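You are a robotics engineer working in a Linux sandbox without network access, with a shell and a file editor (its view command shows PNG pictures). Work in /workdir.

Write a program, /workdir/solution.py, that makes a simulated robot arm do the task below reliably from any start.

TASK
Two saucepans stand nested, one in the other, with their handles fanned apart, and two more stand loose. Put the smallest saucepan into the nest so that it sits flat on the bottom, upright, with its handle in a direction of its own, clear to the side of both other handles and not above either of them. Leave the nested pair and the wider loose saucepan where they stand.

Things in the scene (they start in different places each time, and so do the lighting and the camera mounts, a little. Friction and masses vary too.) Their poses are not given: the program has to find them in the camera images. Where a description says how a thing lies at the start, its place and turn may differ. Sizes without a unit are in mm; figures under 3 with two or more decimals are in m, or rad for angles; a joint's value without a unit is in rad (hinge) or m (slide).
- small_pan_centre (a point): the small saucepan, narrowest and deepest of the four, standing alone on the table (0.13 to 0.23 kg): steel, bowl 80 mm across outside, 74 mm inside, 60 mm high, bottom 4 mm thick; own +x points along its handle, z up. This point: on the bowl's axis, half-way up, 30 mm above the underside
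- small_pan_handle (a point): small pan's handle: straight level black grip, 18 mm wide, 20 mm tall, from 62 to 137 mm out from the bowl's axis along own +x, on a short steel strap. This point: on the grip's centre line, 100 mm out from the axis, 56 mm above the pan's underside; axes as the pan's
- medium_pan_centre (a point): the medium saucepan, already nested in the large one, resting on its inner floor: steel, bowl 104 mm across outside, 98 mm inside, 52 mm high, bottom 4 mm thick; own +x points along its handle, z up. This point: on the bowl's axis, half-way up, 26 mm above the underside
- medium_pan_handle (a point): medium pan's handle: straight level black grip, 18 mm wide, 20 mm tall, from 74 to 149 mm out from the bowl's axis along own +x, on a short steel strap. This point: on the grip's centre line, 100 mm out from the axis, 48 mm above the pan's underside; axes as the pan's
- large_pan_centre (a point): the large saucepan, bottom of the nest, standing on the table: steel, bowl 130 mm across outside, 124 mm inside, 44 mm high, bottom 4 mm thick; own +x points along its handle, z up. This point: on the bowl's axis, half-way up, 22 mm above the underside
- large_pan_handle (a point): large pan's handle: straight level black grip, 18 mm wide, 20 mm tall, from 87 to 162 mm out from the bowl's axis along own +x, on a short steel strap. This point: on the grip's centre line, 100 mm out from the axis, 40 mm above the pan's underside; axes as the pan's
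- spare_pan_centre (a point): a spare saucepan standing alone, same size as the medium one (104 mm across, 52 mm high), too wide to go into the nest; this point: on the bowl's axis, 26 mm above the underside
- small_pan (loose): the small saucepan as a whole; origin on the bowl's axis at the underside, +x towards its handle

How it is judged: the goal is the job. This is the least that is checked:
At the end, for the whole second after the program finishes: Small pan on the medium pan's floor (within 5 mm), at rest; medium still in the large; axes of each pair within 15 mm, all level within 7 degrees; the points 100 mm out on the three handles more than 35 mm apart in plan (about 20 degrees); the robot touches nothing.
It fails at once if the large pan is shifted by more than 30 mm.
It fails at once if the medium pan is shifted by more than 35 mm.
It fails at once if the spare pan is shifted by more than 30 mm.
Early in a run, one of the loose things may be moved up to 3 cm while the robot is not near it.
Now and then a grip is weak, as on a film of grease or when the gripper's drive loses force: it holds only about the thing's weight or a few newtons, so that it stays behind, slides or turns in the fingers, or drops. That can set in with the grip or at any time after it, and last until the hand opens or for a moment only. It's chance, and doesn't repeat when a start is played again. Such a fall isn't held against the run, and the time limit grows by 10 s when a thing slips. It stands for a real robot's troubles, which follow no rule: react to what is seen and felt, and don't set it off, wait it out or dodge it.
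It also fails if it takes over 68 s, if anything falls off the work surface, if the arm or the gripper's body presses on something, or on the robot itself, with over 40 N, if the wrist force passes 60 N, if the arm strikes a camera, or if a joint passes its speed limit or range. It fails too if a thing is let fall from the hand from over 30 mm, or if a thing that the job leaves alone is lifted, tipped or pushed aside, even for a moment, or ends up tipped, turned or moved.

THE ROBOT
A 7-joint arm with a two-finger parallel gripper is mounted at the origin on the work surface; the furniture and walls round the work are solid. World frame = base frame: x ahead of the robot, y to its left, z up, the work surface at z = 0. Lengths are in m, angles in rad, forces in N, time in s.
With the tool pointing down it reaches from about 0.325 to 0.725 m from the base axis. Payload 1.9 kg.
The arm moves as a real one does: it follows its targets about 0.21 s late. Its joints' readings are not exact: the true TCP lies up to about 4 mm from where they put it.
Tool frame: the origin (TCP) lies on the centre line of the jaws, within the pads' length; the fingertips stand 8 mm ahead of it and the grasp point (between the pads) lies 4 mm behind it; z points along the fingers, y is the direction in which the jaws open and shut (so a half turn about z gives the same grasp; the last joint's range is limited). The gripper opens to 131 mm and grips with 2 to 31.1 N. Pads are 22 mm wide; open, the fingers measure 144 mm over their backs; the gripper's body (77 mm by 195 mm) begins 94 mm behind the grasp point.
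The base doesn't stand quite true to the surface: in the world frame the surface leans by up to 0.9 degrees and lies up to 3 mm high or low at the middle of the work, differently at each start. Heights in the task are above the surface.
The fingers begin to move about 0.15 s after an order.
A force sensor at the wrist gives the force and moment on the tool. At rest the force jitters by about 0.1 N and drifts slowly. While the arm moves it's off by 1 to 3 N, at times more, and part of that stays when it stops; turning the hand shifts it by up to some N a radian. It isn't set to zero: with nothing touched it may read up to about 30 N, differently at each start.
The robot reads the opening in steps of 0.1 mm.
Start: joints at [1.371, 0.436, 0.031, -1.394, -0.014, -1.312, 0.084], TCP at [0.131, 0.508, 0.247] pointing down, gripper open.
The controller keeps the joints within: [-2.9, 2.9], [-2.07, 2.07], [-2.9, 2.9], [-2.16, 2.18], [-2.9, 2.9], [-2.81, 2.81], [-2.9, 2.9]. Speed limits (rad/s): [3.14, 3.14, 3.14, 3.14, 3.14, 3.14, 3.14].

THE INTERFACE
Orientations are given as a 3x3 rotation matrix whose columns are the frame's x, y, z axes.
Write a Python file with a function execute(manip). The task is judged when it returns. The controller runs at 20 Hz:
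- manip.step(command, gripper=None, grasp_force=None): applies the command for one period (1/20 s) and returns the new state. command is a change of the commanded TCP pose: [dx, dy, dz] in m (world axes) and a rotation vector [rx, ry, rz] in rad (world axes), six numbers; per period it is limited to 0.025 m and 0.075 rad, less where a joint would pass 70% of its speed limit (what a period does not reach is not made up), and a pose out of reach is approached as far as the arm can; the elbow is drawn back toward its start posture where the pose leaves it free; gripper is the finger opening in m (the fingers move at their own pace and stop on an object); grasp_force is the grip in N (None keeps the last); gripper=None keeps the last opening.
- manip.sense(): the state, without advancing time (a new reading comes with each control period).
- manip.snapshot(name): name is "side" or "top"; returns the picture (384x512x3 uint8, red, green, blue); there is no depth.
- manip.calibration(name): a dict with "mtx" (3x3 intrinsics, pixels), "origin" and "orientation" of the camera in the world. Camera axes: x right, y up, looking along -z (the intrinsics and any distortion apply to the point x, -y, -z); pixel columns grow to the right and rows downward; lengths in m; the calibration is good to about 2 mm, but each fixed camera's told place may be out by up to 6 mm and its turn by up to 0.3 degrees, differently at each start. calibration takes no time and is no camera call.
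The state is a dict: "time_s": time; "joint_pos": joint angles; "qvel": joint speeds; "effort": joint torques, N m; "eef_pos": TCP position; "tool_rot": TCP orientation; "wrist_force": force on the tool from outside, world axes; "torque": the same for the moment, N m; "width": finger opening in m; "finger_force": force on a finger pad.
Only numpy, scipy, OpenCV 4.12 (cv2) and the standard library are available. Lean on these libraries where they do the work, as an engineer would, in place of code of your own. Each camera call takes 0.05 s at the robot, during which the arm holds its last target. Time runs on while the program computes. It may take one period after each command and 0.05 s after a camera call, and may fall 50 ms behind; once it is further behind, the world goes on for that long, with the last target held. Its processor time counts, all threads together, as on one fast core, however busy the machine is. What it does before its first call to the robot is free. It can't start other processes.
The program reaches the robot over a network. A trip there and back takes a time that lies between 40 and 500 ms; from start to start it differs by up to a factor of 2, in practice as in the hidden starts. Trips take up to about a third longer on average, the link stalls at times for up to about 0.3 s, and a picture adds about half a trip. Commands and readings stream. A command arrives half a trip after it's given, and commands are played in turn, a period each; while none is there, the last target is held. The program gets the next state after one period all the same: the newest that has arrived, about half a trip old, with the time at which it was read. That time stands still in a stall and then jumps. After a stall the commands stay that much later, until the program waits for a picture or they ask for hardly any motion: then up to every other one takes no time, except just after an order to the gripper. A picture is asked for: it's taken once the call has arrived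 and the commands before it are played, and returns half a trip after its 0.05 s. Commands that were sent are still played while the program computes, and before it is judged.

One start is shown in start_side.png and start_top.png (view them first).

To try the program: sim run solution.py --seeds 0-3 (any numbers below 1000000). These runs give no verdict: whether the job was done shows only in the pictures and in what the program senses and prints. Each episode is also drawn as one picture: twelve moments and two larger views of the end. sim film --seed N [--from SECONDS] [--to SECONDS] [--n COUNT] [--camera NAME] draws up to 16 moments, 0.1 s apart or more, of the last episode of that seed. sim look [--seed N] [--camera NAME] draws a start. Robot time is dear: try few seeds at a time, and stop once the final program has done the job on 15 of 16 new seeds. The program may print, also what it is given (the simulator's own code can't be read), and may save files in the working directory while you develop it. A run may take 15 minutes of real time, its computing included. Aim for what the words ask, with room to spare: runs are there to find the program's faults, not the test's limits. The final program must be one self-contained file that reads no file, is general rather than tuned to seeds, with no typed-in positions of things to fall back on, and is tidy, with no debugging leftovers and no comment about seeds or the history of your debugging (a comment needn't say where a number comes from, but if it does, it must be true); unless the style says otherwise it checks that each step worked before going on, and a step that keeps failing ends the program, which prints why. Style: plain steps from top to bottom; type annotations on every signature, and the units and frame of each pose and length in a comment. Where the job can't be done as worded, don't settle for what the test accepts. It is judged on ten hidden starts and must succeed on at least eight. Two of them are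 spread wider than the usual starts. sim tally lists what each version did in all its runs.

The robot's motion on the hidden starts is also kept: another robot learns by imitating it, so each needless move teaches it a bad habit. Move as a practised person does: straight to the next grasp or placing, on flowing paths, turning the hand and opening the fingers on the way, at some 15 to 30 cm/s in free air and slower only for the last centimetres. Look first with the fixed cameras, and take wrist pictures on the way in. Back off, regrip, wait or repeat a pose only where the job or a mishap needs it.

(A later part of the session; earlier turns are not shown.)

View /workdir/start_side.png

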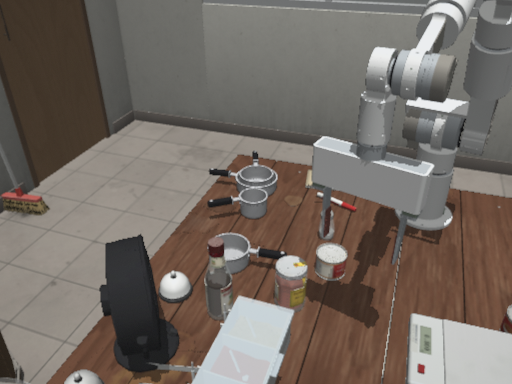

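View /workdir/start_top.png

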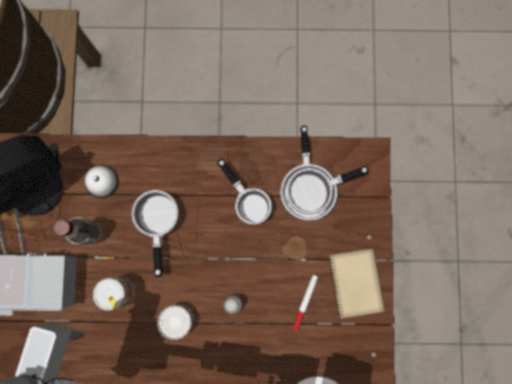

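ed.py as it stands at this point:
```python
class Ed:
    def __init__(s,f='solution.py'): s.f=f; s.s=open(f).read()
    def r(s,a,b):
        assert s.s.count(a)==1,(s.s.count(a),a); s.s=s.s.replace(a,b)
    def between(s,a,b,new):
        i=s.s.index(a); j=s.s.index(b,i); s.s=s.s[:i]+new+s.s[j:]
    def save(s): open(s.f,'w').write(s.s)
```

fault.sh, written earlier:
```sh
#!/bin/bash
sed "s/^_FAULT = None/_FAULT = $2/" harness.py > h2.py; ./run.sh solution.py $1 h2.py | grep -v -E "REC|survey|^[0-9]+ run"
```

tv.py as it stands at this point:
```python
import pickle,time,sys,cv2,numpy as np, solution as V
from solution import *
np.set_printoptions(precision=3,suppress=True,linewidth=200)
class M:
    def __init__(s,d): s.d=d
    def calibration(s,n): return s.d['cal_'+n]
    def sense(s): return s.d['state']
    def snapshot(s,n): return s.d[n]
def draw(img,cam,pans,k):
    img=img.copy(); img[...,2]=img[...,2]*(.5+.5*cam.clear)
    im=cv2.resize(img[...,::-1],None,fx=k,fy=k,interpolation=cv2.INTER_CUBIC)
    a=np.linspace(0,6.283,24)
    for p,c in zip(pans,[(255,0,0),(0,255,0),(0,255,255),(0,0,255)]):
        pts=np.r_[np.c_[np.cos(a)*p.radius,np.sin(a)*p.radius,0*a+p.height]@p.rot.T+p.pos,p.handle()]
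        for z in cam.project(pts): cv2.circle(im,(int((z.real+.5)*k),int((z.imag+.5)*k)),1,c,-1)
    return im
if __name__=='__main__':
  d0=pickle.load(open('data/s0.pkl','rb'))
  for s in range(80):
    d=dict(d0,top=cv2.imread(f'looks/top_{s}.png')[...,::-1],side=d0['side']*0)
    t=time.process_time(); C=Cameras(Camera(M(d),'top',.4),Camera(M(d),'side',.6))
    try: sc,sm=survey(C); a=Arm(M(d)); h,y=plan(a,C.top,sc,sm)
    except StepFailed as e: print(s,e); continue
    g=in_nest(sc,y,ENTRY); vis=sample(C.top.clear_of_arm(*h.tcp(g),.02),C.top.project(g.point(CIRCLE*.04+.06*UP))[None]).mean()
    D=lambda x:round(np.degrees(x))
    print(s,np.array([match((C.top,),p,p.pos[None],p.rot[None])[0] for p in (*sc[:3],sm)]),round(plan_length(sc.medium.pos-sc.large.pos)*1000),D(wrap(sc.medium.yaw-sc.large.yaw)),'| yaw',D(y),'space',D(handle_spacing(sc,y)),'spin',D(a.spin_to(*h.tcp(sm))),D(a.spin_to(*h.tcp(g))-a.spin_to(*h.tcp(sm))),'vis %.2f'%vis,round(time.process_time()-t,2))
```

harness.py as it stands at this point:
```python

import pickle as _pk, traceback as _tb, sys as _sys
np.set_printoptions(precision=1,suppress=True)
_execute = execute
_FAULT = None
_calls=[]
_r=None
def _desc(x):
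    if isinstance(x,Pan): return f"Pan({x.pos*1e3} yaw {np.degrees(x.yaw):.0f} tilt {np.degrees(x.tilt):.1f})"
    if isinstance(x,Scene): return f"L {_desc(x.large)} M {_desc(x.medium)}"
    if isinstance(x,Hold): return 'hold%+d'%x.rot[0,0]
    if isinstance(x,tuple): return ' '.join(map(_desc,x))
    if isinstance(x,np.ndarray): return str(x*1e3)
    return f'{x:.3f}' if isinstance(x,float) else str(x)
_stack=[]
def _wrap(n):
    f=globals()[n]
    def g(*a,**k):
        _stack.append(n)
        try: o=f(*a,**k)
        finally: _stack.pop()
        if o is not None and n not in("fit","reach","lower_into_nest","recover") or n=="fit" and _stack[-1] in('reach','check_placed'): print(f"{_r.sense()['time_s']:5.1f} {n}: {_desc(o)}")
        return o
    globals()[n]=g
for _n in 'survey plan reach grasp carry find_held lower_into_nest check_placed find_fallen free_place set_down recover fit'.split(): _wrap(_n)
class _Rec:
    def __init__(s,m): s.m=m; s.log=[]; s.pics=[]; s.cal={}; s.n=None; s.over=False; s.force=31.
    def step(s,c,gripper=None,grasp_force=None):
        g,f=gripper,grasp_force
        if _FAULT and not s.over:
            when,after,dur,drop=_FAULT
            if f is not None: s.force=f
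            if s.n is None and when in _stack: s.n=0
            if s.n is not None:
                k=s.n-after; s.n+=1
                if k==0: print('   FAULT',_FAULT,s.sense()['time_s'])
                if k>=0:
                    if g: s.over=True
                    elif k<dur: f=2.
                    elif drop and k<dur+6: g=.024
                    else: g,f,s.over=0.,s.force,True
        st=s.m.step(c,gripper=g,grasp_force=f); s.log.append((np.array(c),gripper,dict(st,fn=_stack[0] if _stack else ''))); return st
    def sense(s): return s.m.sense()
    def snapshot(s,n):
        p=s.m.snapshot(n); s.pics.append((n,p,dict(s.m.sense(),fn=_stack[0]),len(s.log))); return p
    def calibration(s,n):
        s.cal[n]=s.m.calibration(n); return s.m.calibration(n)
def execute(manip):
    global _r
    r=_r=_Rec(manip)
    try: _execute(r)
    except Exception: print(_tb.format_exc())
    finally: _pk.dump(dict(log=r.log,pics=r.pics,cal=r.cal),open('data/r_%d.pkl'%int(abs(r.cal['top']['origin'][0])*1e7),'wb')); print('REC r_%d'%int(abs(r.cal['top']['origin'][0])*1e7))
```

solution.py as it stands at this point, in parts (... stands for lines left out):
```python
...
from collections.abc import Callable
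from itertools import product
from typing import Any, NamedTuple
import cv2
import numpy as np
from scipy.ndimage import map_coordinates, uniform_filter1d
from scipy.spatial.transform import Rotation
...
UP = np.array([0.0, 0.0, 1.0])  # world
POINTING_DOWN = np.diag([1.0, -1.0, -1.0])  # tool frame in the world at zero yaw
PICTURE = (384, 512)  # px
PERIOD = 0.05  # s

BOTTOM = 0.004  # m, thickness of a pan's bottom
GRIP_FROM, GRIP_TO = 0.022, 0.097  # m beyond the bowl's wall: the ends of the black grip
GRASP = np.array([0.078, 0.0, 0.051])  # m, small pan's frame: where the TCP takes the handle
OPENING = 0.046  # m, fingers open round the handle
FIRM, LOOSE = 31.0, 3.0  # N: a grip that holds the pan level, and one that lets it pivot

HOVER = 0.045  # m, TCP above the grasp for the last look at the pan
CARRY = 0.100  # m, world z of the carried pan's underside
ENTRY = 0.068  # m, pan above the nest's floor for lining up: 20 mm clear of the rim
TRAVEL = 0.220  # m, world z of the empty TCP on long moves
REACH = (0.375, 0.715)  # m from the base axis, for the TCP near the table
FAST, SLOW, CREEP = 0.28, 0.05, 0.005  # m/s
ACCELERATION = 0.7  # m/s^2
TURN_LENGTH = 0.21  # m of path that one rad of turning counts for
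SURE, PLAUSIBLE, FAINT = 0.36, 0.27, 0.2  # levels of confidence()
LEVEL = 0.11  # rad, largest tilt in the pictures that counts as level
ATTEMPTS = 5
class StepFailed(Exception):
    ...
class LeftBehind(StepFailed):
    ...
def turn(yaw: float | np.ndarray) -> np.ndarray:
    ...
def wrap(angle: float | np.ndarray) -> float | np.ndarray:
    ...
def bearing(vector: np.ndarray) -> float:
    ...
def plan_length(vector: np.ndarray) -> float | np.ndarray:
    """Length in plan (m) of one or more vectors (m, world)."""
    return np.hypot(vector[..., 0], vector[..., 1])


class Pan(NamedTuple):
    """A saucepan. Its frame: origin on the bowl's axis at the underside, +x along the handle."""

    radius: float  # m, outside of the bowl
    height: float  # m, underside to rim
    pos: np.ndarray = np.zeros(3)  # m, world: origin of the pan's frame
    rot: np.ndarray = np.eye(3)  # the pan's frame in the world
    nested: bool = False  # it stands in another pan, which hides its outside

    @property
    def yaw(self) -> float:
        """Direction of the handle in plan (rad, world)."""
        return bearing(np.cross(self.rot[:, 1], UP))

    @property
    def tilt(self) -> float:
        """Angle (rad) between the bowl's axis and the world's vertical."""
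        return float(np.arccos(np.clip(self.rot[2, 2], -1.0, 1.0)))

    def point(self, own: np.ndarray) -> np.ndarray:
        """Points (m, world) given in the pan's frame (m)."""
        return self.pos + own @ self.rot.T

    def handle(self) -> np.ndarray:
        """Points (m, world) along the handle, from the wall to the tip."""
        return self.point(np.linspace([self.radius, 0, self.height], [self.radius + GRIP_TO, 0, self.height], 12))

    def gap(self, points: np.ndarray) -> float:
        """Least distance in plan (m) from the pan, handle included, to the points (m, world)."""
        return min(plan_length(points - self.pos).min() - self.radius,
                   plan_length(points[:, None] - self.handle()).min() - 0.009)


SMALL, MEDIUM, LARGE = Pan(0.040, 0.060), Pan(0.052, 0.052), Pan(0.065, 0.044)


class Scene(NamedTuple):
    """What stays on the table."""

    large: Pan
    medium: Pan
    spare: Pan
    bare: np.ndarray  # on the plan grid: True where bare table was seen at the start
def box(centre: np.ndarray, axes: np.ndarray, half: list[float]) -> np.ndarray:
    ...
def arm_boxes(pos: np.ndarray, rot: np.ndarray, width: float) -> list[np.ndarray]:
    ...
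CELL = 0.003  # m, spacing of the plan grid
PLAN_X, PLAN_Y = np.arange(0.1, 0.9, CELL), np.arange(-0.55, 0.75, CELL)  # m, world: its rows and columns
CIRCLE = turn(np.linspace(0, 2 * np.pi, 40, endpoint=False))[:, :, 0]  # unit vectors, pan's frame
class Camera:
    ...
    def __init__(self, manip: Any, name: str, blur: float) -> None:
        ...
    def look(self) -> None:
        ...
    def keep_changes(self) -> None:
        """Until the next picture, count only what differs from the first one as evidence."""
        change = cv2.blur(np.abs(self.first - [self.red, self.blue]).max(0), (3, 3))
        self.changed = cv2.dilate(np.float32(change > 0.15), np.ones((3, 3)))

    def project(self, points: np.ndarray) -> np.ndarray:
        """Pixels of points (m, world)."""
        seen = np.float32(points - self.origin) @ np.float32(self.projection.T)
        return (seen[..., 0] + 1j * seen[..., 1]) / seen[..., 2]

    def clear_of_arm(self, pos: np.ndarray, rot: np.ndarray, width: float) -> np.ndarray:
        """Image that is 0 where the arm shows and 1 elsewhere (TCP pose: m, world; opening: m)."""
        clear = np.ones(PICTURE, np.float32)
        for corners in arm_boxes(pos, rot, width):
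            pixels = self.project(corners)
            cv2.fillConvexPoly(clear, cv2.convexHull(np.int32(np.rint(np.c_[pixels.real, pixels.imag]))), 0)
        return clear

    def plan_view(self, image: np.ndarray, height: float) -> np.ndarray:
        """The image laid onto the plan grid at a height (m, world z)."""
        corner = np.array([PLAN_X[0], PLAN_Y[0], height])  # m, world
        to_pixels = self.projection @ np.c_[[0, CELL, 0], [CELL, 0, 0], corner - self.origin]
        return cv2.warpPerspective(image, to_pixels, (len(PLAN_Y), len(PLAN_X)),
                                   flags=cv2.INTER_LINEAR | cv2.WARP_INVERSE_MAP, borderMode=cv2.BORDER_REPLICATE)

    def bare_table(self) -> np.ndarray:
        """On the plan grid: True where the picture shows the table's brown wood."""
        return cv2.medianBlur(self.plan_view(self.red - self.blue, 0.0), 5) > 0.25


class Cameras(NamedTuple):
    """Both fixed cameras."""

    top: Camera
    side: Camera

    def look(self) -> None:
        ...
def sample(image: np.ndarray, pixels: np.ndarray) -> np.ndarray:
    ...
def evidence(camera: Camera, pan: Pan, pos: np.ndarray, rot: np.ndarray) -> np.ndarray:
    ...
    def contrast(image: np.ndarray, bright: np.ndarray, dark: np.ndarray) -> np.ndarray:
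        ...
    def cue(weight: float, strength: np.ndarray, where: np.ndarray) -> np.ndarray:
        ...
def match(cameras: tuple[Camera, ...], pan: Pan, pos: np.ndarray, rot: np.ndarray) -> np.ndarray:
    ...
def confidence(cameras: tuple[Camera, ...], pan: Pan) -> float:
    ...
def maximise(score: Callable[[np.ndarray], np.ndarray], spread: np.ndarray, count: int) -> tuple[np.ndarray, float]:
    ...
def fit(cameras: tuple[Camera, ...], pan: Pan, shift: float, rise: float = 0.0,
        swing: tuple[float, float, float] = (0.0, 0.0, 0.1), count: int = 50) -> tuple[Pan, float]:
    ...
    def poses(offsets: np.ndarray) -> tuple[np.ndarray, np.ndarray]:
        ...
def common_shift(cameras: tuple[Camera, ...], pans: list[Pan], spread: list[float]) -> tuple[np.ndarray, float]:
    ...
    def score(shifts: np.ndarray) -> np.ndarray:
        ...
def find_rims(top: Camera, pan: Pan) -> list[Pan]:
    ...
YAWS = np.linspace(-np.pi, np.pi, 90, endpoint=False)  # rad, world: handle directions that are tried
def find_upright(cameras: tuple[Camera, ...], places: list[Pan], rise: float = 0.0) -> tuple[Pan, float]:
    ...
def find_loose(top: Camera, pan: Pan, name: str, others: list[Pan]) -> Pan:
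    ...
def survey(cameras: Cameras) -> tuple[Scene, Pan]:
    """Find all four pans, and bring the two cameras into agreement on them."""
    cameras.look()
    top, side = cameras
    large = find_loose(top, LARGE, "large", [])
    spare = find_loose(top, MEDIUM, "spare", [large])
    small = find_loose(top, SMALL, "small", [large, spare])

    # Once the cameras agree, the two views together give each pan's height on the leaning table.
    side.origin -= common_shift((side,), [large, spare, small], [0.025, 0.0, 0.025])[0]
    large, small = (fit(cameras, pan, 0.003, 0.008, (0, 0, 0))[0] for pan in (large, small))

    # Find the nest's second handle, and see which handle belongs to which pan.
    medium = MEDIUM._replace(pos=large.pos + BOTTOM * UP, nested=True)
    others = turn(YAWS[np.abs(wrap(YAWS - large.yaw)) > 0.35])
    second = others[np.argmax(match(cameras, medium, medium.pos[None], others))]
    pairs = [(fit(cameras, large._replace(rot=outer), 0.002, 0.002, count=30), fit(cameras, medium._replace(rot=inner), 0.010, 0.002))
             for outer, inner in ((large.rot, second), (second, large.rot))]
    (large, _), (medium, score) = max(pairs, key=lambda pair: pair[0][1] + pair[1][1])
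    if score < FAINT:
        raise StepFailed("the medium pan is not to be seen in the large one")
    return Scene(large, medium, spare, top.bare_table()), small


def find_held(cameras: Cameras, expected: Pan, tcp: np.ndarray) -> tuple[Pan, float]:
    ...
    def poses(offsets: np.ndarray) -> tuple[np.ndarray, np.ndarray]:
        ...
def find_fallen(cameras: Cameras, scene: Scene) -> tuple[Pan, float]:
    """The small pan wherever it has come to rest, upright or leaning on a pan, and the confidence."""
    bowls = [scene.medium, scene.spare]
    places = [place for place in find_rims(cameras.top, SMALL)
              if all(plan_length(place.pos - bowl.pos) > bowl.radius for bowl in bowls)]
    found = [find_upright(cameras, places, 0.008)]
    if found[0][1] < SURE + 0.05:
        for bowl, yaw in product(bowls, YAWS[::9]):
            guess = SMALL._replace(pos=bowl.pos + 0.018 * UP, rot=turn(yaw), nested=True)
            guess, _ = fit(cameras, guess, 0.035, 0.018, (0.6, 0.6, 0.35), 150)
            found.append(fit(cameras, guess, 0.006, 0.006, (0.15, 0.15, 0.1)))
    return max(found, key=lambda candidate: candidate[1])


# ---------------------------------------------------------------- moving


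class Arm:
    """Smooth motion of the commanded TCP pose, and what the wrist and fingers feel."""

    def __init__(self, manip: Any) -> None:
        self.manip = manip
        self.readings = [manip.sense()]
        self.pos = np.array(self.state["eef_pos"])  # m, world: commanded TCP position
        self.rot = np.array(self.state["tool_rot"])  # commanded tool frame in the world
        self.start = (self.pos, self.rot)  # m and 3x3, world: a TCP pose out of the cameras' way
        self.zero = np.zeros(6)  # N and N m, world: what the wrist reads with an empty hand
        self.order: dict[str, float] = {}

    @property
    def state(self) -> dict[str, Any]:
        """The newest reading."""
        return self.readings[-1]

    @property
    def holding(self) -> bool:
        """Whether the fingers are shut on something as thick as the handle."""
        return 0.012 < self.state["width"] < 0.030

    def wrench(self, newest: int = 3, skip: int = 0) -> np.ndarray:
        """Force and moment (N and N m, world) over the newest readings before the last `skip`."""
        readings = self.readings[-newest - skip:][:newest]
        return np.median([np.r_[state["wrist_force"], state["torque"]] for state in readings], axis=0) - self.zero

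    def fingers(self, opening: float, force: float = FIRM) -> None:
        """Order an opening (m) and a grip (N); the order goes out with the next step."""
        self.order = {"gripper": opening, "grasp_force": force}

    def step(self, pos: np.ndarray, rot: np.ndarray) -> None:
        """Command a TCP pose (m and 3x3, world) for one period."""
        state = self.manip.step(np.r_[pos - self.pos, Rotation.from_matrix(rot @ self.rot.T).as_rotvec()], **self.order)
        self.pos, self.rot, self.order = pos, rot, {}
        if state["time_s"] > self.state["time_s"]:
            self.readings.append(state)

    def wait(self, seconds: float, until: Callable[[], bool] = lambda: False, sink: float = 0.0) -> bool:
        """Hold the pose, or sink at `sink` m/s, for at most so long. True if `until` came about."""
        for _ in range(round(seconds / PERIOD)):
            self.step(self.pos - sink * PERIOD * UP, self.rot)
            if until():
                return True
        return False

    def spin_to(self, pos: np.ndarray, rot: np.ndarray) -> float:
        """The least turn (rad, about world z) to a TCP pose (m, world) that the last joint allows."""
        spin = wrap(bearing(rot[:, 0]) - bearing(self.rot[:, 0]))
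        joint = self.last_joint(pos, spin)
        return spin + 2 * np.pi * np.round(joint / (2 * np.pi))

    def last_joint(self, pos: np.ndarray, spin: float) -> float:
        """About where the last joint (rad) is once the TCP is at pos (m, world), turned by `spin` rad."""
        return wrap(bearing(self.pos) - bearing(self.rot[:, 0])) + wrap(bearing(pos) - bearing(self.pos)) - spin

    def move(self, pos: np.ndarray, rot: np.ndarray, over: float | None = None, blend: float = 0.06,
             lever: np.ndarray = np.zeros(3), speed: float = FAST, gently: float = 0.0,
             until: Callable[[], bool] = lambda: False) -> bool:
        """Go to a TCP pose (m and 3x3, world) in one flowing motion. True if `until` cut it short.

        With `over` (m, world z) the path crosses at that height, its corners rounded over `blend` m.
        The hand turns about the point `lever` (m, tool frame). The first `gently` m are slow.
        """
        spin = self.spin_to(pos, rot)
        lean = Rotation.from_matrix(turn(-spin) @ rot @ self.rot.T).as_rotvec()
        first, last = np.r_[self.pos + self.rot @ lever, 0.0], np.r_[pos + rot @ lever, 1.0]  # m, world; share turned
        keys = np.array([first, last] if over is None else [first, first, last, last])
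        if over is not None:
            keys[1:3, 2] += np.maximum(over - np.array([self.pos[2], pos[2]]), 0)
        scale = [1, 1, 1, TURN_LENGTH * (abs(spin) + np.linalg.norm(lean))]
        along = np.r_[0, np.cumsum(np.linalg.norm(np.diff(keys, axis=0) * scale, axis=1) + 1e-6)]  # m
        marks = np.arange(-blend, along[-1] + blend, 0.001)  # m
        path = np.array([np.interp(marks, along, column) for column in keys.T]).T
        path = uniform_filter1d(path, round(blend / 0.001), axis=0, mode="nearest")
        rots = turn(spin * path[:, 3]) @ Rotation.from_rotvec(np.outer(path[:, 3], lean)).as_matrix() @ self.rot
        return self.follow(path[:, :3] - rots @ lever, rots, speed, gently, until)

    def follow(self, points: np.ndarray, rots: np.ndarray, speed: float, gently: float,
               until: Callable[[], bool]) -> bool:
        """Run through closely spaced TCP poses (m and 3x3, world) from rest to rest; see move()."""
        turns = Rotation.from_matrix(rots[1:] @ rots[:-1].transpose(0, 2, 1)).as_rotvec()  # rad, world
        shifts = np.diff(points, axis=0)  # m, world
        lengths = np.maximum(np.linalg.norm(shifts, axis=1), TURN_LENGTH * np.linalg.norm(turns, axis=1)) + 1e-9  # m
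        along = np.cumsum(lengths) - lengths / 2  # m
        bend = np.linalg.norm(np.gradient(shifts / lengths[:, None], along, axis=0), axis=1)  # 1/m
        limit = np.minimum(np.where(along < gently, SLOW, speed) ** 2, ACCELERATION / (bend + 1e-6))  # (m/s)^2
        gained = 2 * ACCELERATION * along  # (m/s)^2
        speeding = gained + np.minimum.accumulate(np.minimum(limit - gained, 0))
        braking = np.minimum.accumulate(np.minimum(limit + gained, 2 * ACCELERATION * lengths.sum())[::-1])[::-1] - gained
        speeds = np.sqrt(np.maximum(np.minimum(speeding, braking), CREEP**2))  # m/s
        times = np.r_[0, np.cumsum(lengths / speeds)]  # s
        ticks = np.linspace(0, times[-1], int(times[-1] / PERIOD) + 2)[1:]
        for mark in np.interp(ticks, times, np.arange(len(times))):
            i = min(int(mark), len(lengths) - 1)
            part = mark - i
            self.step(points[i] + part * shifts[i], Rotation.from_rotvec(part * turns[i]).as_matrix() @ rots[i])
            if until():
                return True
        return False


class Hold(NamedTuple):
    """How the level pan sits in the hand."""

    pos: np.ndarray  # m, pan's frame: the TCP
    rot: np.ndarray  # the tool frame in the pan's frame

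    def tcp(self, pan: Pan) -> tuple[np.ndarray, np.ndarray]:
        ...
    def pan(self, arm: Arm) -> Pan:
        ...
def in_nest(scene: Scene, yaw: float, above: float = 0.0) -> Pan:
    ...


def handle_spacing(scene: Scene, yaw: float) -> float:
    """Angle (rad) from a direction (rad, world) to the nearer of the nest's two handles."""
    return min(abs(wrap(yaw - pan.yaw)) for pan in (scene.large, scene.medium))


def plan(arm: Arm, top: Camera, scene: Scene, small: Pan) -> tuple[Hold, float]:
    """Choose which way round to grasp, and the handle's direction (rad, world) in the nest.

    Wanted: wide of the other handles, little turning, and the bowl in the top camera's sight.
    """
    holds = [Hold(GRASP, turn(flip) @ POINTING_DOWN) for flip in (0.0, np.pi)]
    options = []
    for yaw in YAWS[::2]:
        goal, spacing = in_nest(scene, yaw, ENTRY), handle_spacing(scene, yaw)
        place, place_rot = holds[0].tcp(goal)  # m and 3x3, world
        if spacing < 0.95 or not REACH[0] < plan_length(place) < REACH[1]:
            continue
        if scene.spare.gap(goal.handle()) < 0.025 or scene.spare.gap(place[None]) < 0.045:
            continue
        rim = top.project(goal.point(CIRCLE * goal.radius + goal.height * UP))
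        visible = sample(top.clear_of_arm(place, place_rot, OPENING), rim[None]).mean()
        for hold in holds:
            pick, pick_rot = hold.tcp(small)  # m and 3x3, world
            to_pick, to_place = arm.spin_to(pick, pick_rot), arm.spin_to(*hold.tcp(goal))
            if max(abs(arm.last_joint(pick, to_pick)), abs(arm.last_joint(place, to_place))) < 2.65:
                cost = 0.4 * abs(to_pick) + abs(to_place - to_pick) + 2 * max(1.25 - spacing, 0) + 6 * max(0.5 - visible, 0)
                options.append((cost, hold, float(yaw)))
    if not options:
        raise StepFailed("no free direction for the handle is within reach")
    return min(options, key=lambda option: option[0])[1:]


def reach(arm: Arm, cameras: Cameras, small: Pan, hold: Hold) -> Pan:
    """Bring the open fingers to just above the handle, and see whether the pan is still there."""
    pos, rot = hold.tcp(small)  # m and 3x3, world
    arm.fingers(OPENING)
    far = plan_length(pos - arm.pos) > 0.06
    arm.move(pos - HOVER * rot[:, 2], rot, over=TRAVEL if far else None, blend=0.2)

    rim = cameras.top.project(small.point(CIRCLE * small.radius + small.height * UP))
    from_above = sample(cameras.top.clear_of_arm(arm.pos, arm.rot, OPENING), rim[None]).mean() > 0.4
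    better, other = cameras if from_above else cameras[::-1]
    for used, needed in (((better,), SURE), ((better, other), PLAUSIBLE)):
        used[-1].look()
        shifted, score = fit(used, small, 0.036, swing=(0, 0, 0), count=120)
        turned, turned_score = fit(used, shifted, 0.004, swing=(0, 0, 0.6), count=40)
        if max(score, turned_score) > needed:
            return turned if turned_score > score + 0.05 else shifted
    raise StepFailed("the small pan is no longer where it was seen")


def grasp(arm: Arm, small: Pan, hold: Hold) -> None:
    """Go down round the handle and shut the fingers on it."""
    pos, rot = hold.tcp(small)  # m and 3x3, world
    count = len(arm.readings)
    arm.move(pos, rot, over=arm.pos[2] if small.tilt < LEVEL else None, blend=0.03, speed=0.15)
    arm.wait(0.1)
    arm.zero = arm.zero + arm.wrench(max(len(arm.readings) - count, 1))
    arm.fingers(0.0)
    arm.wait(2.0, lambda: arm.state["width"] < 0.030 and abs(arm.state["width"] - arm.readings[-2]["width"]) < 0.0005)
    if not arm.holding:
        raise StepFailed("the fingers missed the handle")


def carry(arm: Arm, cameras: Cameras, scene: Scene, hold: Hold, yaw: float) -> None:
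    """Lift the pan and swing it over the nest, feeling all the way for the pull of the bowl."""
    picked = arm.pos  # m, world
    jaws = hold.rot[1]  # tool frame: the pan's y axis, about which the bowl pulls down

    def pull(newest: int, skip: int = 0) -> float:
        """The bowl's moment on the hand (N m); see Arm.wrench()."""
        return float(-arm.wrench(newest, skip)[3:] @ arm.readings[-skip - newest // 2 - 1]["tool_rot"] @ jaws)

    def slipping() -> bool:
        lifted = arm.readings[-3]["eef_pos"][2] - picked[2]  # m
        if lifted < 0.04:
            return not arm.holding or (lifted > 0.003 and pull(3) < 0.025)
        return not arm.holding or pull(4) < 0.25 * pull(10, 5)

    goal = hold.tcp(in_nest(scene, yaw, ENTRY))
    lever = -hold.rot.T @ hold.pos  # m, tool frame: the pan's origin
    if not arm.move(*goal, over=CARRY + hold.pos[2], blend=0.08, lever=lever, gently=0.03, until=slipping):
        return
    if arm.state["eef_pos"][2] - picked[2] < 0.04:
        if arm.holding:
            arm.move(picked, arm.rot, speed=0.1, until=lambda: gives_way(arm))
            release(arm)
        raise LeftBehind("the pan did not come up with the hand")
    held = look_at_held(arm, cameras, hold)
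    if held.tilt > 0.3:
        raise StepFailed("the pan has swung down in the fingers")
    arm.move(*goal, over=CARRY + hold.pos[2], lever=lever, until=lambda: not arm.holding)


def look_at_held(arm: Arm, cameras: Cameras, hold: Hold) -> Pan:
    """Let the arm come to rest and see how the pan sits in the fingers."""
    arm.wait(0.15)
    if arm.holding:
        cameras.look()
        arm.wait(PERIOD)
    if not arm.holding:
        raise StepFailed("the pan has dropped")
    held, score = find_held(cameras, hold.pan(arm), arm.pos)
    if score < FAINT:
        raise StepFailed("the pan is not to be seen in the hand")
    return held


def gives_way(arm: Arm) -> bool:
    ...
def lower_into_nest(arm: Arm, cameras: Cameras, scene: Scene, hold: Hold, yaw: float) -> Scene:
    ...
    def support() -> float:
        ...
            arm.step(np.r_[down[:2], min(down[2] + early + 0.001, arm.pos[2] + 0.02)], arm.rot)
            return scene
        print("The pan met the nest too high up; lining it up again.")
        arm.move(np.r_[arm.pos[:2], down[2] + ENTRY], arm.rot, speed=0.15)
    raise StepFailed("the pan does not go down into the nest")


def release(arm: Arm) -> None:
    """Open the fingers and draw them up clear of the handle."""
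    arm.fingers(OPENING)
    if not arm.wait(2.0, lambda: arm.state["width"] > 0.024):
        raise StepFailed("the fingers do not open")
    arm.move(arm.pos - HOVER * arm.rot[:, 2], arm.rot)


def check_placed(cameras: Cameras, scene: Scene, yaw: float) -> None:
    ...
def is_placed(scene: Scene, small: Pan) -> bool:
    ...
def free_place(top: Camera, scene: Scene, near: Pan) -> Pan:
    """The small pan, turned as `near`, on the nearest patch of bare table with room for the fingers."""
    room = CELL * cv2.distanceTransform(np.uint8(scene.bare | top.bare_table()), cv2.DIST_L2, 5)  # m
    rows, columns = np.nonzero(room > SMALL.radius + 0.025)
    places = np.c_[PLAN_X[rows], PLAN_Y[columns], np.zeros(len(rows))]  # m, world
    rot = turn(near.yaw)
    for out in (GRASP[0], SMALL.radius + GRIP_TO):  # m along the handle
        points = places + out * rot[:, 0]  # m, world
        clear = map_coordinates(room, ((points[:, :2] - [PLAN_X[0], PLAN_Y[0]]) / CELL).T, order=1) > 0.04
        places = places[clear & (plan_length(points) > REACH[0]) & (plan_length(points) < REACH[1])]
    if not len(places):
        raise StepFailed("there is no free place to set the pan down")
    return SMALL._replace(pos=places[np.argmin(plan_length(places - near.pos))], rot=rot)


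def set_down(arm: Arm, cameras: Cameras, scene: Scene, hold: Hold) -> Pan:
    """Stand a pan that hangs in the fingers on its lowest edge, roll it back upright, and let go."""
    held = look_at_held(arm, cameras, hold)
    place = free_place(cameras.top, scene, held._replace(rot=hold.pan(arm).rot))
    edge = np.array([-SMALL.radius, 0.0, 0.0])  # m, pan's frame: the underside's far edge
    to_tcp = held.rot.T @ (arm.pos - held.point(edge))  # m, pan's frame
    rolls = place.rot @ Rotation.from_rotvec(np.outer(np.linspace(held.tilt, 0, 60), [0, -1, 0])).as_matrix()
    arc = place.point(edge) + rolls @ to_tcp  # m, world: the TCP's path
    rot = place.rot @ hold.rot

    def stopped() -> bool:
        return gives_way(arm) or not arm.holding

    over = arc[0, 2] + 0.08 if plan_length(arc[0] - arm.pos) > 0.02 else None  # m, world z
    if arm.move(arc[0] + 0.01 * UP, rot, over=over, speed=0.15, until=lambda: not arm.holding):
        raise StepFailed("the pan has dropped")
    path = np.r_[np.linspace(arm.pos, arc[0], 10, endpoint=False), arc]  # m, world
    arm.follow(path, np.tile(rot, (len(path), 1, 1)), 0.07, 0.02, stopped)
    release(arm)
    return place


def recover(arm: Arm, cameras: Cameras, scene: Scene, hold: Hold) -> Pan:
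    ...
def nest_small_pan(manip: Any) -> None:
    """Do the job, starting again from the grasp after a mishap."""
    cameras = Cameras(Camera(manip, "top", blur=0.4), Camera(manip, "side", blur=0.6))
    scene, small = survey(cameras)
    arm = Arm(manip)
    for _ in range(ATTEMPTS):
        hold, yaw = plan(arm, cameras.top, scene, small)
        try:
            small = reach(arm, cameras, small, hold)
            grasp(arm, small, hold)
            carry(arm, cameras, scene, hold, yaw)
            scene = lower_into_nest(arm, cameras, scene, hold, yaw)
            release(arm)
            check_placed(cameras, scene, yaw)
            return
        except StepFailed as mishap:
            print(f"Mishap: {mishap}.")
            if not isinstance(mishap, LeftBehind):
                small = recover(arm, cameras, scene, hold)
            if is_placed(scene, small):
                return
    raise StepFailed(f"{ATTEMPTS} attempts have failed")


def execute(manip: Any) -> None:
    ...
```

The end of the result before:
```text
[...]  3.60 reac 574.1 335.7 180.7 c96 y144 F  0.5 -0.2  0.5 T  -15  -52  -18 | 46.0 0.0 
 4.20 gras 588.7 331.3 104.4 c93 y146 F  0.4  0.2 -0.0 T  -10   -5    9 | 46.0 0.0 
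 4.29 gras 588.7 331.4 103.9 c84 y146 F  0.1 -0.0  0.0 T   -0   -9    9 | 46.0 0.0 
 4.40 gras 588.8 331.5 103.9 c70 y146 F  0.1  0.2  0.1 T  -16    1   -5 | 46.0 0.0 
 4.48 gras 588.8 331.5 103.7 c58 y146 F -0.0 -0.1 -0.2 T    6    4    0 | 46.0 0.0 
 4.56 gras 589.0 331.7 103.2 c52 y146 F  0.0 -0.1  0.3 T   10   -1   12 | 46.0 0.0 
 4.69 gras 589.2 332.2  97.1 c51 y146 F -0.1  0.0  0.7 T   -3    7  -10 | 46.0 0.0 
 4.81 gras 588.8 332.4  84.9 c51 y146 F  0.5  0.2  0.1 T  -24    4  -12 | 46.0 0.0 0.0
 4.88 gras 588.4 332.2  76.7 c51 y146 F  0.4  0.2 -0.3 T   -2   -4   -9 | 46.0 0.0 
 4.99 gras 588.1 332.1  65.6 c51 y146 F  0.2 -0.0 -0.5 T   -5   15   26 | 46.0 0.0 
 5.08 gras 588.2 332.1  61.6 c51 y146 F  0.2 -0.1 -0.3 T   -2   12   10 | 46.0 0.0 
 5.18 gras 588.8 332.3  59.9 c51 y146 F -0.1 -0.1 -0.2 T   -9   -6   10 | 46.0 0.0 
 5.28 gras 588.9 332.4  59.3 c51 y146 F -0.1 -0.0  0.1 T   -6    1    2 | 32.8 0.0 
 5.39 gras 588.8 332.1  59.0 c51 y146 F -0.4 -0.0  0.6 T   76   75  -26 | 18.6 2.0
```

```bash
cd /workdir; python3 - <<'E'
from ed import Ed
e=Ed()
e.between("GRASP = np.array","FIRM, LOOSE",'''GRIP_WIDTH, FINGER = 0.018, 0.0065  # m: across the black grip, and through a finger
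GRASP_OUT = np.arange(0.078, 0.119, 0.004)  # m, small pan's x: where the TCP may take the handle
GRASP_HEIGHT = 0.052  # m, small pan's z: the TCP at the handle
PLAY = 0.014  # m between an open finger and the handle, where there is room
''')
e.r("    bare: np.ndarray  # on the plan grid: True where bare table was seen at the start","    bare: np.ndarray  # top camera's image: 1 where nothing but the small pan stood at the start, else 0")
e.between("    def bare_table(","class Cameras",'''    def bare_table(self, without: Pan) -> np.ndarray:
        """Image that is 1 where the picture shows the table's brown wood or this pan, else 0."""
        bare = np.float32(cv2.medianBlur(self.red - self.blue, 5) > 0.25)
        ring = CIRCLE * (without.radius + 0.008)  # m, pan's frame
        self.paint(bare, without.point(np.r_[ring, ring + without.height * UP]), 1)
        self.paint(bare, box(without.handle().mean(0), without.rot, [0.056, 0.017, 0.012]), 1)
        return cv2.morphologyEx(bare, cv2.MORPH_CLOSE, np.ones((4, 4)))


''')
e.s=e.s.replace("np.ones((4, 4))","np.ones((3, 3))")
e.r('''            pixels = self.project(corners)
            cv2.fillConvexPoly(clear, cv2.convexHull(np.int32(np.rint(np.c_[pixels.real, pixels.imag]))), 0)
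''','''            self.paint(clear, corners, 0)
''')
e.r("    def clear_of_arm(",'''    def paint(self, image: np.ndarray, points: np.ndarray, value: float) -> None:
        """Fill the outline of the points (m, world) in the image."""
        pixels = self.project(points)
        cv2.fillConvexPoly(image, cv2.convexHull(np.int32(np.rint(np.c_[pixels.real, pixels.imag]))), value)

    def clear_of_arm(''')
e.r("    def plan_view(",'''    def rim_in_sight(self, pan: Pan, pos: np.ndarray, rot: np.ndarray) -> float:
        """Share of the pan's rim that the arm leaves in sight at a TCP pose (m and 3x3, world)."""
        rim = self.project(pan.point(CIRCLE * pan.radius + pan.height * UP))
        return float(sample(self.clear_of_arm(pos, rot, GRIP_WIDTH), rim[None]).mean())

    def plan_view(''')
e.r("top.bare_table()), small","top.bare_table(small)), small")
e.r("    def spin_to(",'''    def settle(self) -> None:
        """Wait for rest and take the measured pose as the commanded one, which can drift from it."""
        if np.abs(self.manip.sense()["qvel"]).max() > 0.03:
            self.wait(0.6, lambda: np.abs(self.state["qvel"]).max() < 0.03)
        self.readings.append(self.manip.sense())
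        self.pos, self.rot = np.array(self.state["eef_pos"]), np.array(self.state["tool_rot"])

    def spin_to(''')
e.r('''    rot: np.ndarray  # the tool frame in the pan's frame
''','''    rot: np.ndarray  # the tool frame in the pan's frame
    opening: float  # m between the fingers before they shut
''')
e.between("def plan(arm","    options = []",'''def grasp_point(top: Camera, scene: Scene, small: Pan) -> tuple[np.ndarray, float]:
    """Where to take the handle (m, pan's frame), as near the bowl as there is room, and the opening (m)."""
    along, across = np.meshgrid(np.linspace(-0.016, 0.016, 9), np.arange(-0.05, 0.051, 0.002))  # m, pan's frame
    patch = np.c_[along.ravel(), across.ravel(), np.full(along.size, GRASP_HEIGHT)]
    taken = sample(scene.bare, top.project(small.point(patch + np.outer(GRASP_OUT, [1, 0, 0])[:, None]))) < 0.5
    room = np.where(taken, np.abs(patch[:, 1]), np.inf).min(1)  # m from the handle's middle to a neighbour
    play = np.clip((room - GRIP_WIDTH / 2 - FINGER) / 2, 0.0, PLAY)  # m on both sides of a finger
    best = np.argmax(play - 0.1 * GRASP_OUT)
    return np.array([GRASP_OUT[best], 0.0, GRASP_HEIGHT]), GRIP_WIDTH + 2 * max(play[best], 0.006)


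def plan(arm: Arm, top: Camera, scene: Scene, small: Pan, ways: list[np.ndarray]) -> tuple[Hold, float]:
    """Choose the grasp, from `ways` (tool frames in the pan's), and the handle's direction (rad, world).

    Wanted: wide of the other handles, little turning, and the bowl in the top camera's sight.
    """
    point, opening = grasp_point(top, scene, small)
    holds = [Hold(point, way, opening) for way in ways]
''')
e.between("        rim = top.project(goal","        for hold in holds","        visible = top.rim_in_sight(goal, place, place_rot)\n")
e.r("    arm.fingers(OPENING)\n    far","    arm.fingers(hold.opening)\n    far")
e.between("    rim = cameras.top.project(small","    for used,","    better, other = cameras if cameras.top.rim_in_sight(small, arm.pos, arm.rot) > 0.4 else cameras[::-1]\n")
e.between("    count = len(arm.readings)","def carry(",'''    arm.settle()
    above, count = arm.pos[2], len(arm.readings)  # m, world z

    def blocked() -> bool:
        return arm.wrench(2)[2] > 8.0 and arm.state["width"] > GRIP_WIDTH + 0.002

    def shut() -> bool:
        return arm.state["width"] < GRIP_WIDTH + 0.005 and abs(arm.state["width"] - arm.readings[-2]["width"]) < 0.0005

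    arm.zero = arm.zero + arm.wrench(3)
    for opening in (hold.opening, max(hold.opening - 0.012, GRIP_WIDTH + 0.008)):
        arm.fingers(opening)
        speed = 0.15 if opening > GRIP_WIDTH + 0.018 else 0.025  # m/s: feel the way where it is tight
        if not arm.move(pos, rot, over=above if small.tilt < LEVEL else None, blend=0.03, speed=speed, until=blocked):
            arm.wait(0.1)
            arm.zero = arm.zero + arm.wrench(len(arm.readings) - count + 1)
            arm.fingers(0.0)
            arm.wait(2.0, lambda: shut() or blocked())
        if not blocked():
            break
        print("A finger has landed on something; going down again with the fingers closer together.")
        arm.fingers(opening)
        arm.move(np.r_[pos[:2], above], rot)
        arm.wait(1.0, lambda: not blocked())
    else:
        raise LeftBehind("there is no room for the fingers")
    if not arm.holding:
        release(arm, hold)
        raise LeftBehind("the fingers missed the handle")


''')
e.r("    picked = arm.pos  # m, world\n","    picked, floor = arm.pos, arm.state[\"eef_pos\"][2]  # m, world: TCP as commanded, and its z as measured\n")
e.r('["eef_pos"][2] - picked[2]  # m','["eef_pos"][2] - floor  # m')
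e.between('    if arm.state["eef_pos"][2] - picked[2] < 0.04:','        raise LeftBehind("the pan did','''    if arm.state["eef_pos"][2] - floor < 0.04:
        if arm.holding:
            arm.move(picked, picked_rot, speed=0.1, until=lambda: gives_way(arm))
        release(arm, hold)
''')
e.r("    picked, floor = arm.pos, arm.state[\"eef_pos\"][2]  # m, world: TCP as commanded, and its z as measured\n","    picked, picked_rot = arm.pos, arm.rot  # m and 3x3, world: TCP at the grasp\n    floor = arm.state[\"eef_pos\"][2]  # m, world z: the same as measured\n")
e.r("        cameras.look()\n        arm.wait(PERIOD)\n","        cameras.look()\n        arm.settle()\n")
e.r("def release(arm: Arm) -> None:","def release(arm: Arm, hold: Hold) -> None:")
e.r('''    arm.fingers(OPENING)
    if not arm.wait(2.0''','''    arm.fingers(hold.opening)
    if not arm.wait(2.0''')
e.s=e.s.replace("release(arm)\n","release(arm, hold)\n").replace("arm.fingers(OPENING)","arm.fingers(hold.opening)").replace("GRASP[0]","GRASP_OUT[0]")
e.r("np.uint8(scene.bare | top.bare_table())","np.uint8(top.plan_view(scene.bare, 0.03) > 0.5)")
e.r('''        hold, yaw = plan(arm, cameras.top, scene, small)
''','''        hold, yaw = plan(arm, cameras.top, scene, small, [POINTING_DOWN, turn(np.pi) @ POINTING_DOWN])
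''')
e.r('''            grasp(arm, small, hold)
''','''            hold, yaw = plan(arm, cameras.top, scene, small, [hold.rot])
            grasp(arm, small, hold)
''')
e.save()
E
sed -i "s/return 'hold%+d'%x.rot\[0,0\]/return 'hold%+d out %.3f open %.3f'%(x.rot[0,0],x.pos[0],x.opening)/" harness.py
OPENBLAS_NUM_THREADS=1 python3 - <<'E'
import sys; sys.path.insert(0,'/workdir')
from tv import *
V.FAINT=0; ims=[]
d0=pickle.load(open('data/s0.pkl','rb'))
for s in range(80):
    d=dict(d0,top=cv2.imread(f'looks/top_{s}.png')[...,::-1],side=d0['side']*0)
    C=Cameras(Camera(M(d),'top',.4),Camera(M(d),'side',.6)); sc,sm=survey(C)
    p,o=grasp_point(C.top,sc,sm)
    if p[0]>.079 or o<.0459 or s in(23,25,52,60):
        print(s,p,o); im=d['top'][...,::-1].copy(); im[...,1][sc.bare<.5]=255; ims.append(cv2.putText(im[100:350,40:440].copy(),str(s),(5,20),0,.6,(0,0,255),2))
ims+=[ims[0]*0]*(-len(ims)%4)
cv2.imwrite('m1.png',np.vstack([np.hstack(ims[i:i+4]) for i in range(0,len(ims),4)]))
E
./fault.sh 6 "('grasp',0,999,False)"; ./fault.sh 9 "('carry',32,999,False)"
```

View /workdir/m1.png

```text
9 [0.078 0.    0.052] 0.038500000000000076
20 [0.078 0.    0.052] 0.03
23 [0.078 0.    0.052] 0.046
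25 [0.078 0.    0.052] 0.046
50 [0.078 0.    0.052] 0.04450000000000008
52 [0.078 0.    0.052] 0.046
60 [0.078 0.    0.052] 0.046
73 [0.078 0.    0.052] 0.04250000000000008
seed 6: ran (15.37 s, 0.36 s of it while the program computed)
  peaks (forces smoothed over 0.04 s; joint_speed as a share of its limit): {'wrist_N': 8.62, 'joint_speed': 0.38}
  printed:
      0.9 plan: hold-1 out 0.078 open 0.046 -1.326
      4.1 fit: Pan([522.1 373.    0.4] yaw -34 tilt 0.0) 0.485
      4.1 fit: Pan([522.2 372.6   0.4] yaw -33 tilt 0.0) 0.488
      4.1 plan: hold-1 out 0.078 open 0.046 -1.326
       FAULT ('grasp', 0, 999, False) 4.075
      9.9 find_held: Pan([488.4 -33.4  75.1] yaw -76 tilt 0.0) 0.307
     13.9 fit: Pan([489.7 -34.4   6.5] yaw -76 tilt 0.0) 0.472
     13.9 fit: Pan([489.3 -34.9   6.7] yaw -76 tilt 0.6) 0.473
    Done: the small pan sits in the nest.
seed 6 drawn, picture: /workdir/pics/film_25_6.png
seed 9: ran (18.39 s, 0.47 s of it while the program computed)
  peaks (forces smoothed over 0.04 s; joint_speed as a share of its limit): {'wrist_N': 3.12, 'joint_speed': 0.51}
  printed:
      1.1 plan: hold-1 out 0.118 open 0.043 -0.768
      3.7 fit: Pan([313.9 321.9   1. ] yaw -28 tilt 0.0) 0.529
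      3.7 fit: Pan([313.8 321.6   1. ] yaw -26 tilt 0.0) 0.538
      3.7 plan: hold-1 out 0.118 open 0.035 -0.768
       FAULT ('carry', 32, 999, False) 8.75
     10.6 find_held: Pan([454.3  94.8  69.8] yaw -38 tilt 14.6) 0.408
     13.1 find_held: Pan([547.1 -82.4  24.2] yaw -43 tilt 21.0) 0.343
     16.9 fit: Pan([540.4 -76.1   7.2] yaw -43 tilt 0.0) 0.461
     16.9 fit: Pan([537.6 -79.8   8.2] yaw -43 tilt 4.3) 0.478
    Done: the small pan sits in the nest.
seed 9 drawn, picture: /workdir/pics/film_26_9.png
```

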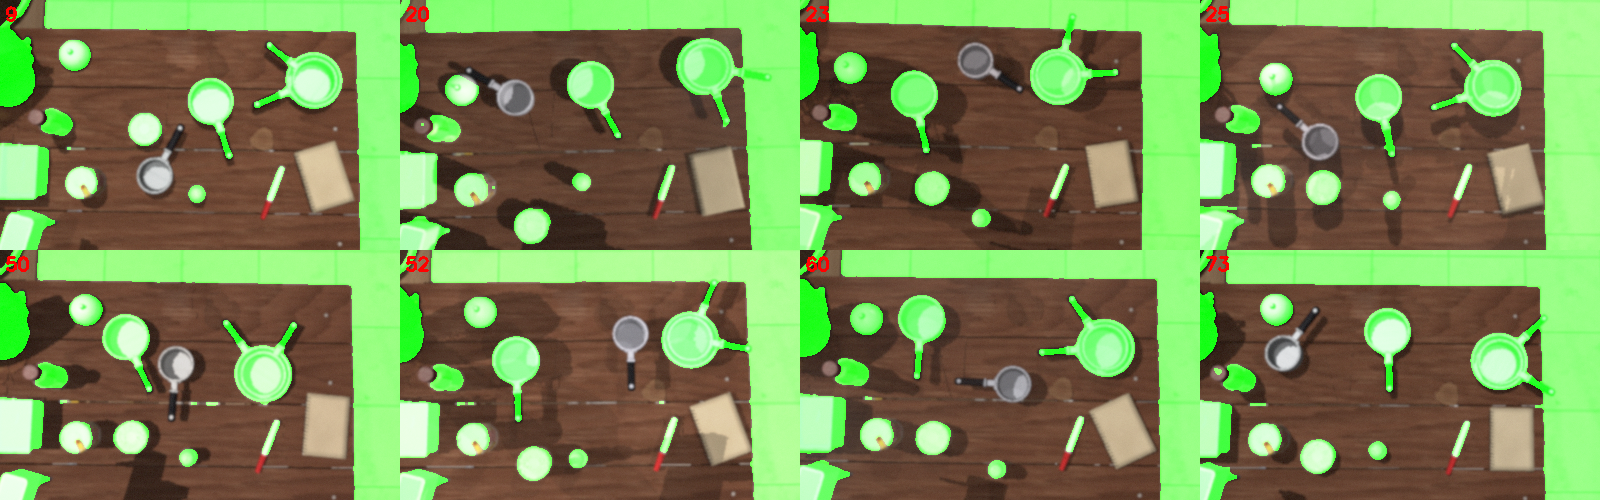

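```bash
cd /workdir; python3 - <<'E'
from ed import Ed
e=Ed()
e.between("def grasp(","def carry(",'''def grasp(arm: Arm, small: Pan, hold: Hold) -> None:
    """Go down round the handle and shut the fingers on it."""
    def blocked() -> bool:
        return arm.wrench(2)[2] > 8.0 and arm.state["width"] > GRIP_WIDTH + 0.002

    def shut() -> bool:
        width, before = arm.state["width"], arm.readings[-2]["width"]  # m
        return width < GRIP_WIDTH + 0.005 and abs(width - before) < 0.0005

    pos, rot = hold.tcp(small)  # m and 3x3, world
    opening = hold.opening  # m
    for _ in range(2):
        arm.settle()
        arm.tare(1)
        count = len(arm.readings)
        arm.fingers(opening)
        speed = 0.15 if hold.opening > GRIP_WIDTH + 0.018 else 0.025  # m/s: feel the way where it is tight
        if not arm.move(pos, rot, over=arm.pos[2] if small.tilt < LEVEL else None, blend=0.03, speed=speed, until=blocked):
            arm.wait(0.1)
            arm.tare(len(arm.readings) - count + 1)
            arm.fingers(0.0)
            arm.wait(2.0, lambda: shut() or blocked())
        if arm.holding and not blocked():
            return
        print("A finger has landed on a neighbour." if blocked() else "The fingers have missed the handle.")
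        opening = max(opening + (-0.010 if blocked() else 0.012), GRIP_WIDTH + 0.008)
        arm.fingers(max(arm.state["width"], GRIP_WIDTH + 0.008))
        arm.move(pos - HOVER * rot[:, 2], rot)
        arm.wait(0.3)
    raise LeftBehind("the handle could not be grasped")


''')
e.r("    def fingers(",'''    def tare(self, newest: int) -> None:
        """Take the newest readings as those of the empty hand."""
        self.zero = self.zero + self.wrench(newest)

    def fingers(''')
e.r("max(play[best], 0.006)","max(play[best], 0.007)")
e.r("    arm.move(*goal, over=CARRY + hold.pos[2], lever=lever, until=lambda: not arm.holding)",
'''    sag = (hold.pos[0] + SMALL.radius) * np.sin(held.tilt)  # m by which the bowl's far edge hangs low
    arm.move(*hold.tcp(in_nest(scene, yaw, ENTRY + sag)), over=CARRY + hold.pos[2] + sag, lever=lever,
             until=lambda: not arm.holding)''')
e.save()
e=Ed('harness.py')
e.r("if s.n is None and when in _stack: s.n=0","if s.n is None and when in _stack and (when!='grasp' or g==0): s.n=0")
e.r("elif drop and k<dur+6: g=.024","elif drop and k<dur+drop: g=.028")
e.save()
E
./fault.sh 11 "('grasp',0,999,0)"; ./fault.sh 13 "('carry',30,8,10)";  ./fault.sh 14 "('carry',34,0,10)"; ./fault.sh 15 "('carry',28,999,0)"
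```

```text
seed 11: ran (18.94 s, 0.39 s of it while the program computed)
  peaks (forces smoothed over 0.04 s; joint_speed as a share of its limit): {'wrist_N': 3.9, 'joint_speed': 0.43}
  printed:
      1.3 plan: hold+1 out 0.078 open 0.046 1.187
      4.8 fit: Pan([461.  243.1  -0. ] yaw -35 tilt 0.0) 0.385
      4.8 fit: Pan([461.  243.3  -0. ] yaw -35 tilt 0.0) 0.385
      4.8 plan: hold+1 out 0.078 open 0.046 1.187
       FAULT ('grasp', 0, 999, 0) 5.4667
    Mishap: the pan did not come up with the hand.
      9.2 plan: hold+1 out 0.078 open 0.046 1.187
      9.9 fit: Pan([435.5 263.   -0. ] yaw -35 tilt 0.0) 0.387
      9.9 fit: Pan([435.7 262.8  -0. ] yaw -26 tilt 0.0) 0.450
      9.9 plan: hold+1 out 0.078 open 0.046 1.187
     15.9 find_held: Pan([506.4  56.7  83.8] yaw 67 tilt 3.2) 0.174
    Mishap: the pan is not to be seen in the hand.
     17.5 find_held: Pan([507.2  58.3  84.2] yaw 68 tilt 3.4) 0.177
    Stopped: the pan is not to be seen in the hand.
seed 11 drawn, picture: /workdir/pics/film_27_11.png
seed 13: ran (17.15 s, 1.13 s of it while the program computed)
  peaks (forces smoothed over 0.04 s; joint_speed as a share of its limit): {'wrist_N': 6.51, 'joint_speed': 0.29}
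  printed:
      0.9 plan: hold+1 out 0.078 open 0.046 -0.768
      4.0 fit: Pan([500.3 138.9  -0.6] yaw 34 tilt 0.0) 0.387
      4.0 fit: Pan([500.  138.8  -0.6] yaw 54 tilt 0.0) 0.461
      4.1 plan: hold+1 out 0.078 open 0.046 -0.768
    The fingers have missed the handle.
       FAULT ('carry', 30, 8, 10) 10.15
    Mishap: the pan has dropped.
     15.7 find_fallen: Pan([564.8 221.7  -7.5] yaw -69 tilt 0.0) 0.263
    Stopped: the small pan is not to be seen the right way up.
seed 13 drawn, picture: /workdir/pics/film_28_13.png
seed 14: ran (29.25 s, 0.42 s of it while the program computed)
  peaks (forces smoothed over 0.04 s; joint_speed as a share of its limit): {'wrist_N': 9.78, 'joint_speed': 0.34}
  printed:
      1.3 plan: hold+1 out 0.078 open 0.046 1.047
      4.0 fit: Pan([426.5 227.9  -0.5] yaw 52 tilt 0.0) 0.564
      4.0 fit: Pan([426.4 227.8  -0.5] yaw 87 tilt 0.0) 0.597
      4.0 plan: hold+1 out 0.078 open 0.046 1.047
       FAULT ('carry', 34, 0, 10) 7.4833
    Mishap: the pan has dropped.
     14.0 find_fallen: Pan([544.4  45.8   0.8] yaw 67 tilt 0.0) 0.566
     14.1 plan: hold+1 out 0.078 open 0.046 1.187
     17.7 fit: Pan([543.9  45.2   0.8] yaw 67 tilt 0.0) 0.501
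     17.7 fit: Pan([544.1  45.    0.8] yaw 71 tilt 0.0) 0.513
     17.7 plan: hold+1 out 0.078 open 0.046 1.187
     22.7 find_held: Pan([518.6 -60.6  76.1] yaw 68 tilt 0.4) 0.435
     27.7 fit: Pan([516.4 -63.4   9.1] yaw 69 tilt 0.0) 0.533
     27.7 fit: Pan([516.6 -63.8   9.1] yaw 69 tilt 0.4) 0.534
    Done: the small pan sits in the nest.
seed 14 drawn, picture: /workdir/pics/film_29_14.png
seed 15: ran (26.15 s, 0.57 s of it while the program computed)
  peaks (forces smoothed over 0.04 s; joint_speed as a share of its limit): {'wrist_N': 10.64, 'joint_speed': 0.39}
  printed:
      1.2 plan: hold+1 out 0.078 open 0.046 1.885
      4.0 fit: Pan([408.9 289.8  -0.1] yaw 57 tilt 0.0) 0.441
      4.0 fit: Pan([408.9 289.9  -0.1] yaw 78 tilt 0.0) 0.488
      4.0 plan: hold+1 out 0.078 open 0.046 1.885
       FAULT ('carry', 28, 999, 0) 6.95
      9.2 find_held: Pan([481.1  95.7  73. ] yaw 95 tilt 48.1) 0.247
    Mishap: the pan has swung down in the fingers.
     10.7 find_held: Pan([480.   94.9  73.4] yaw 96 tilt 48.9) 0.300
     10.7 free_place: Pan([481.  95.   0.] yaw 96 tilt 0.0)
     14.0 set_down: Pan([481.  95.   0.] yaw 96 tilt 0.0)
     14.0 plan: hold+1 out 0.078 open 0.046 1.885
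     15.1 fit: Pan([481.7  88.1   0. ] yaw 96 tilt 0.0) 0.397
     15.1 fit: Pan([481.7  88.3   0. ] yaw 83 tilt 0.0) 0.414
     15.1 plan: hold+1 out 0.078 open 0.046 1.885
     20.1 find_held: Pan([515.  -73.7  66.7] yaw 107 tilt 1.2) 0.465
     24.6 fit: Pan([516.8 -75.2   3.3] yaw 108 tilt 0.0) 0.519
     24.6 fit: Pan([516.7 -75.    3.2] yaw 108 tilt 0.1) 0.520
    Done: the small pan sits in the nest.
seed 15 drawn, picture: /workdir/pics/film_30_15.png
```

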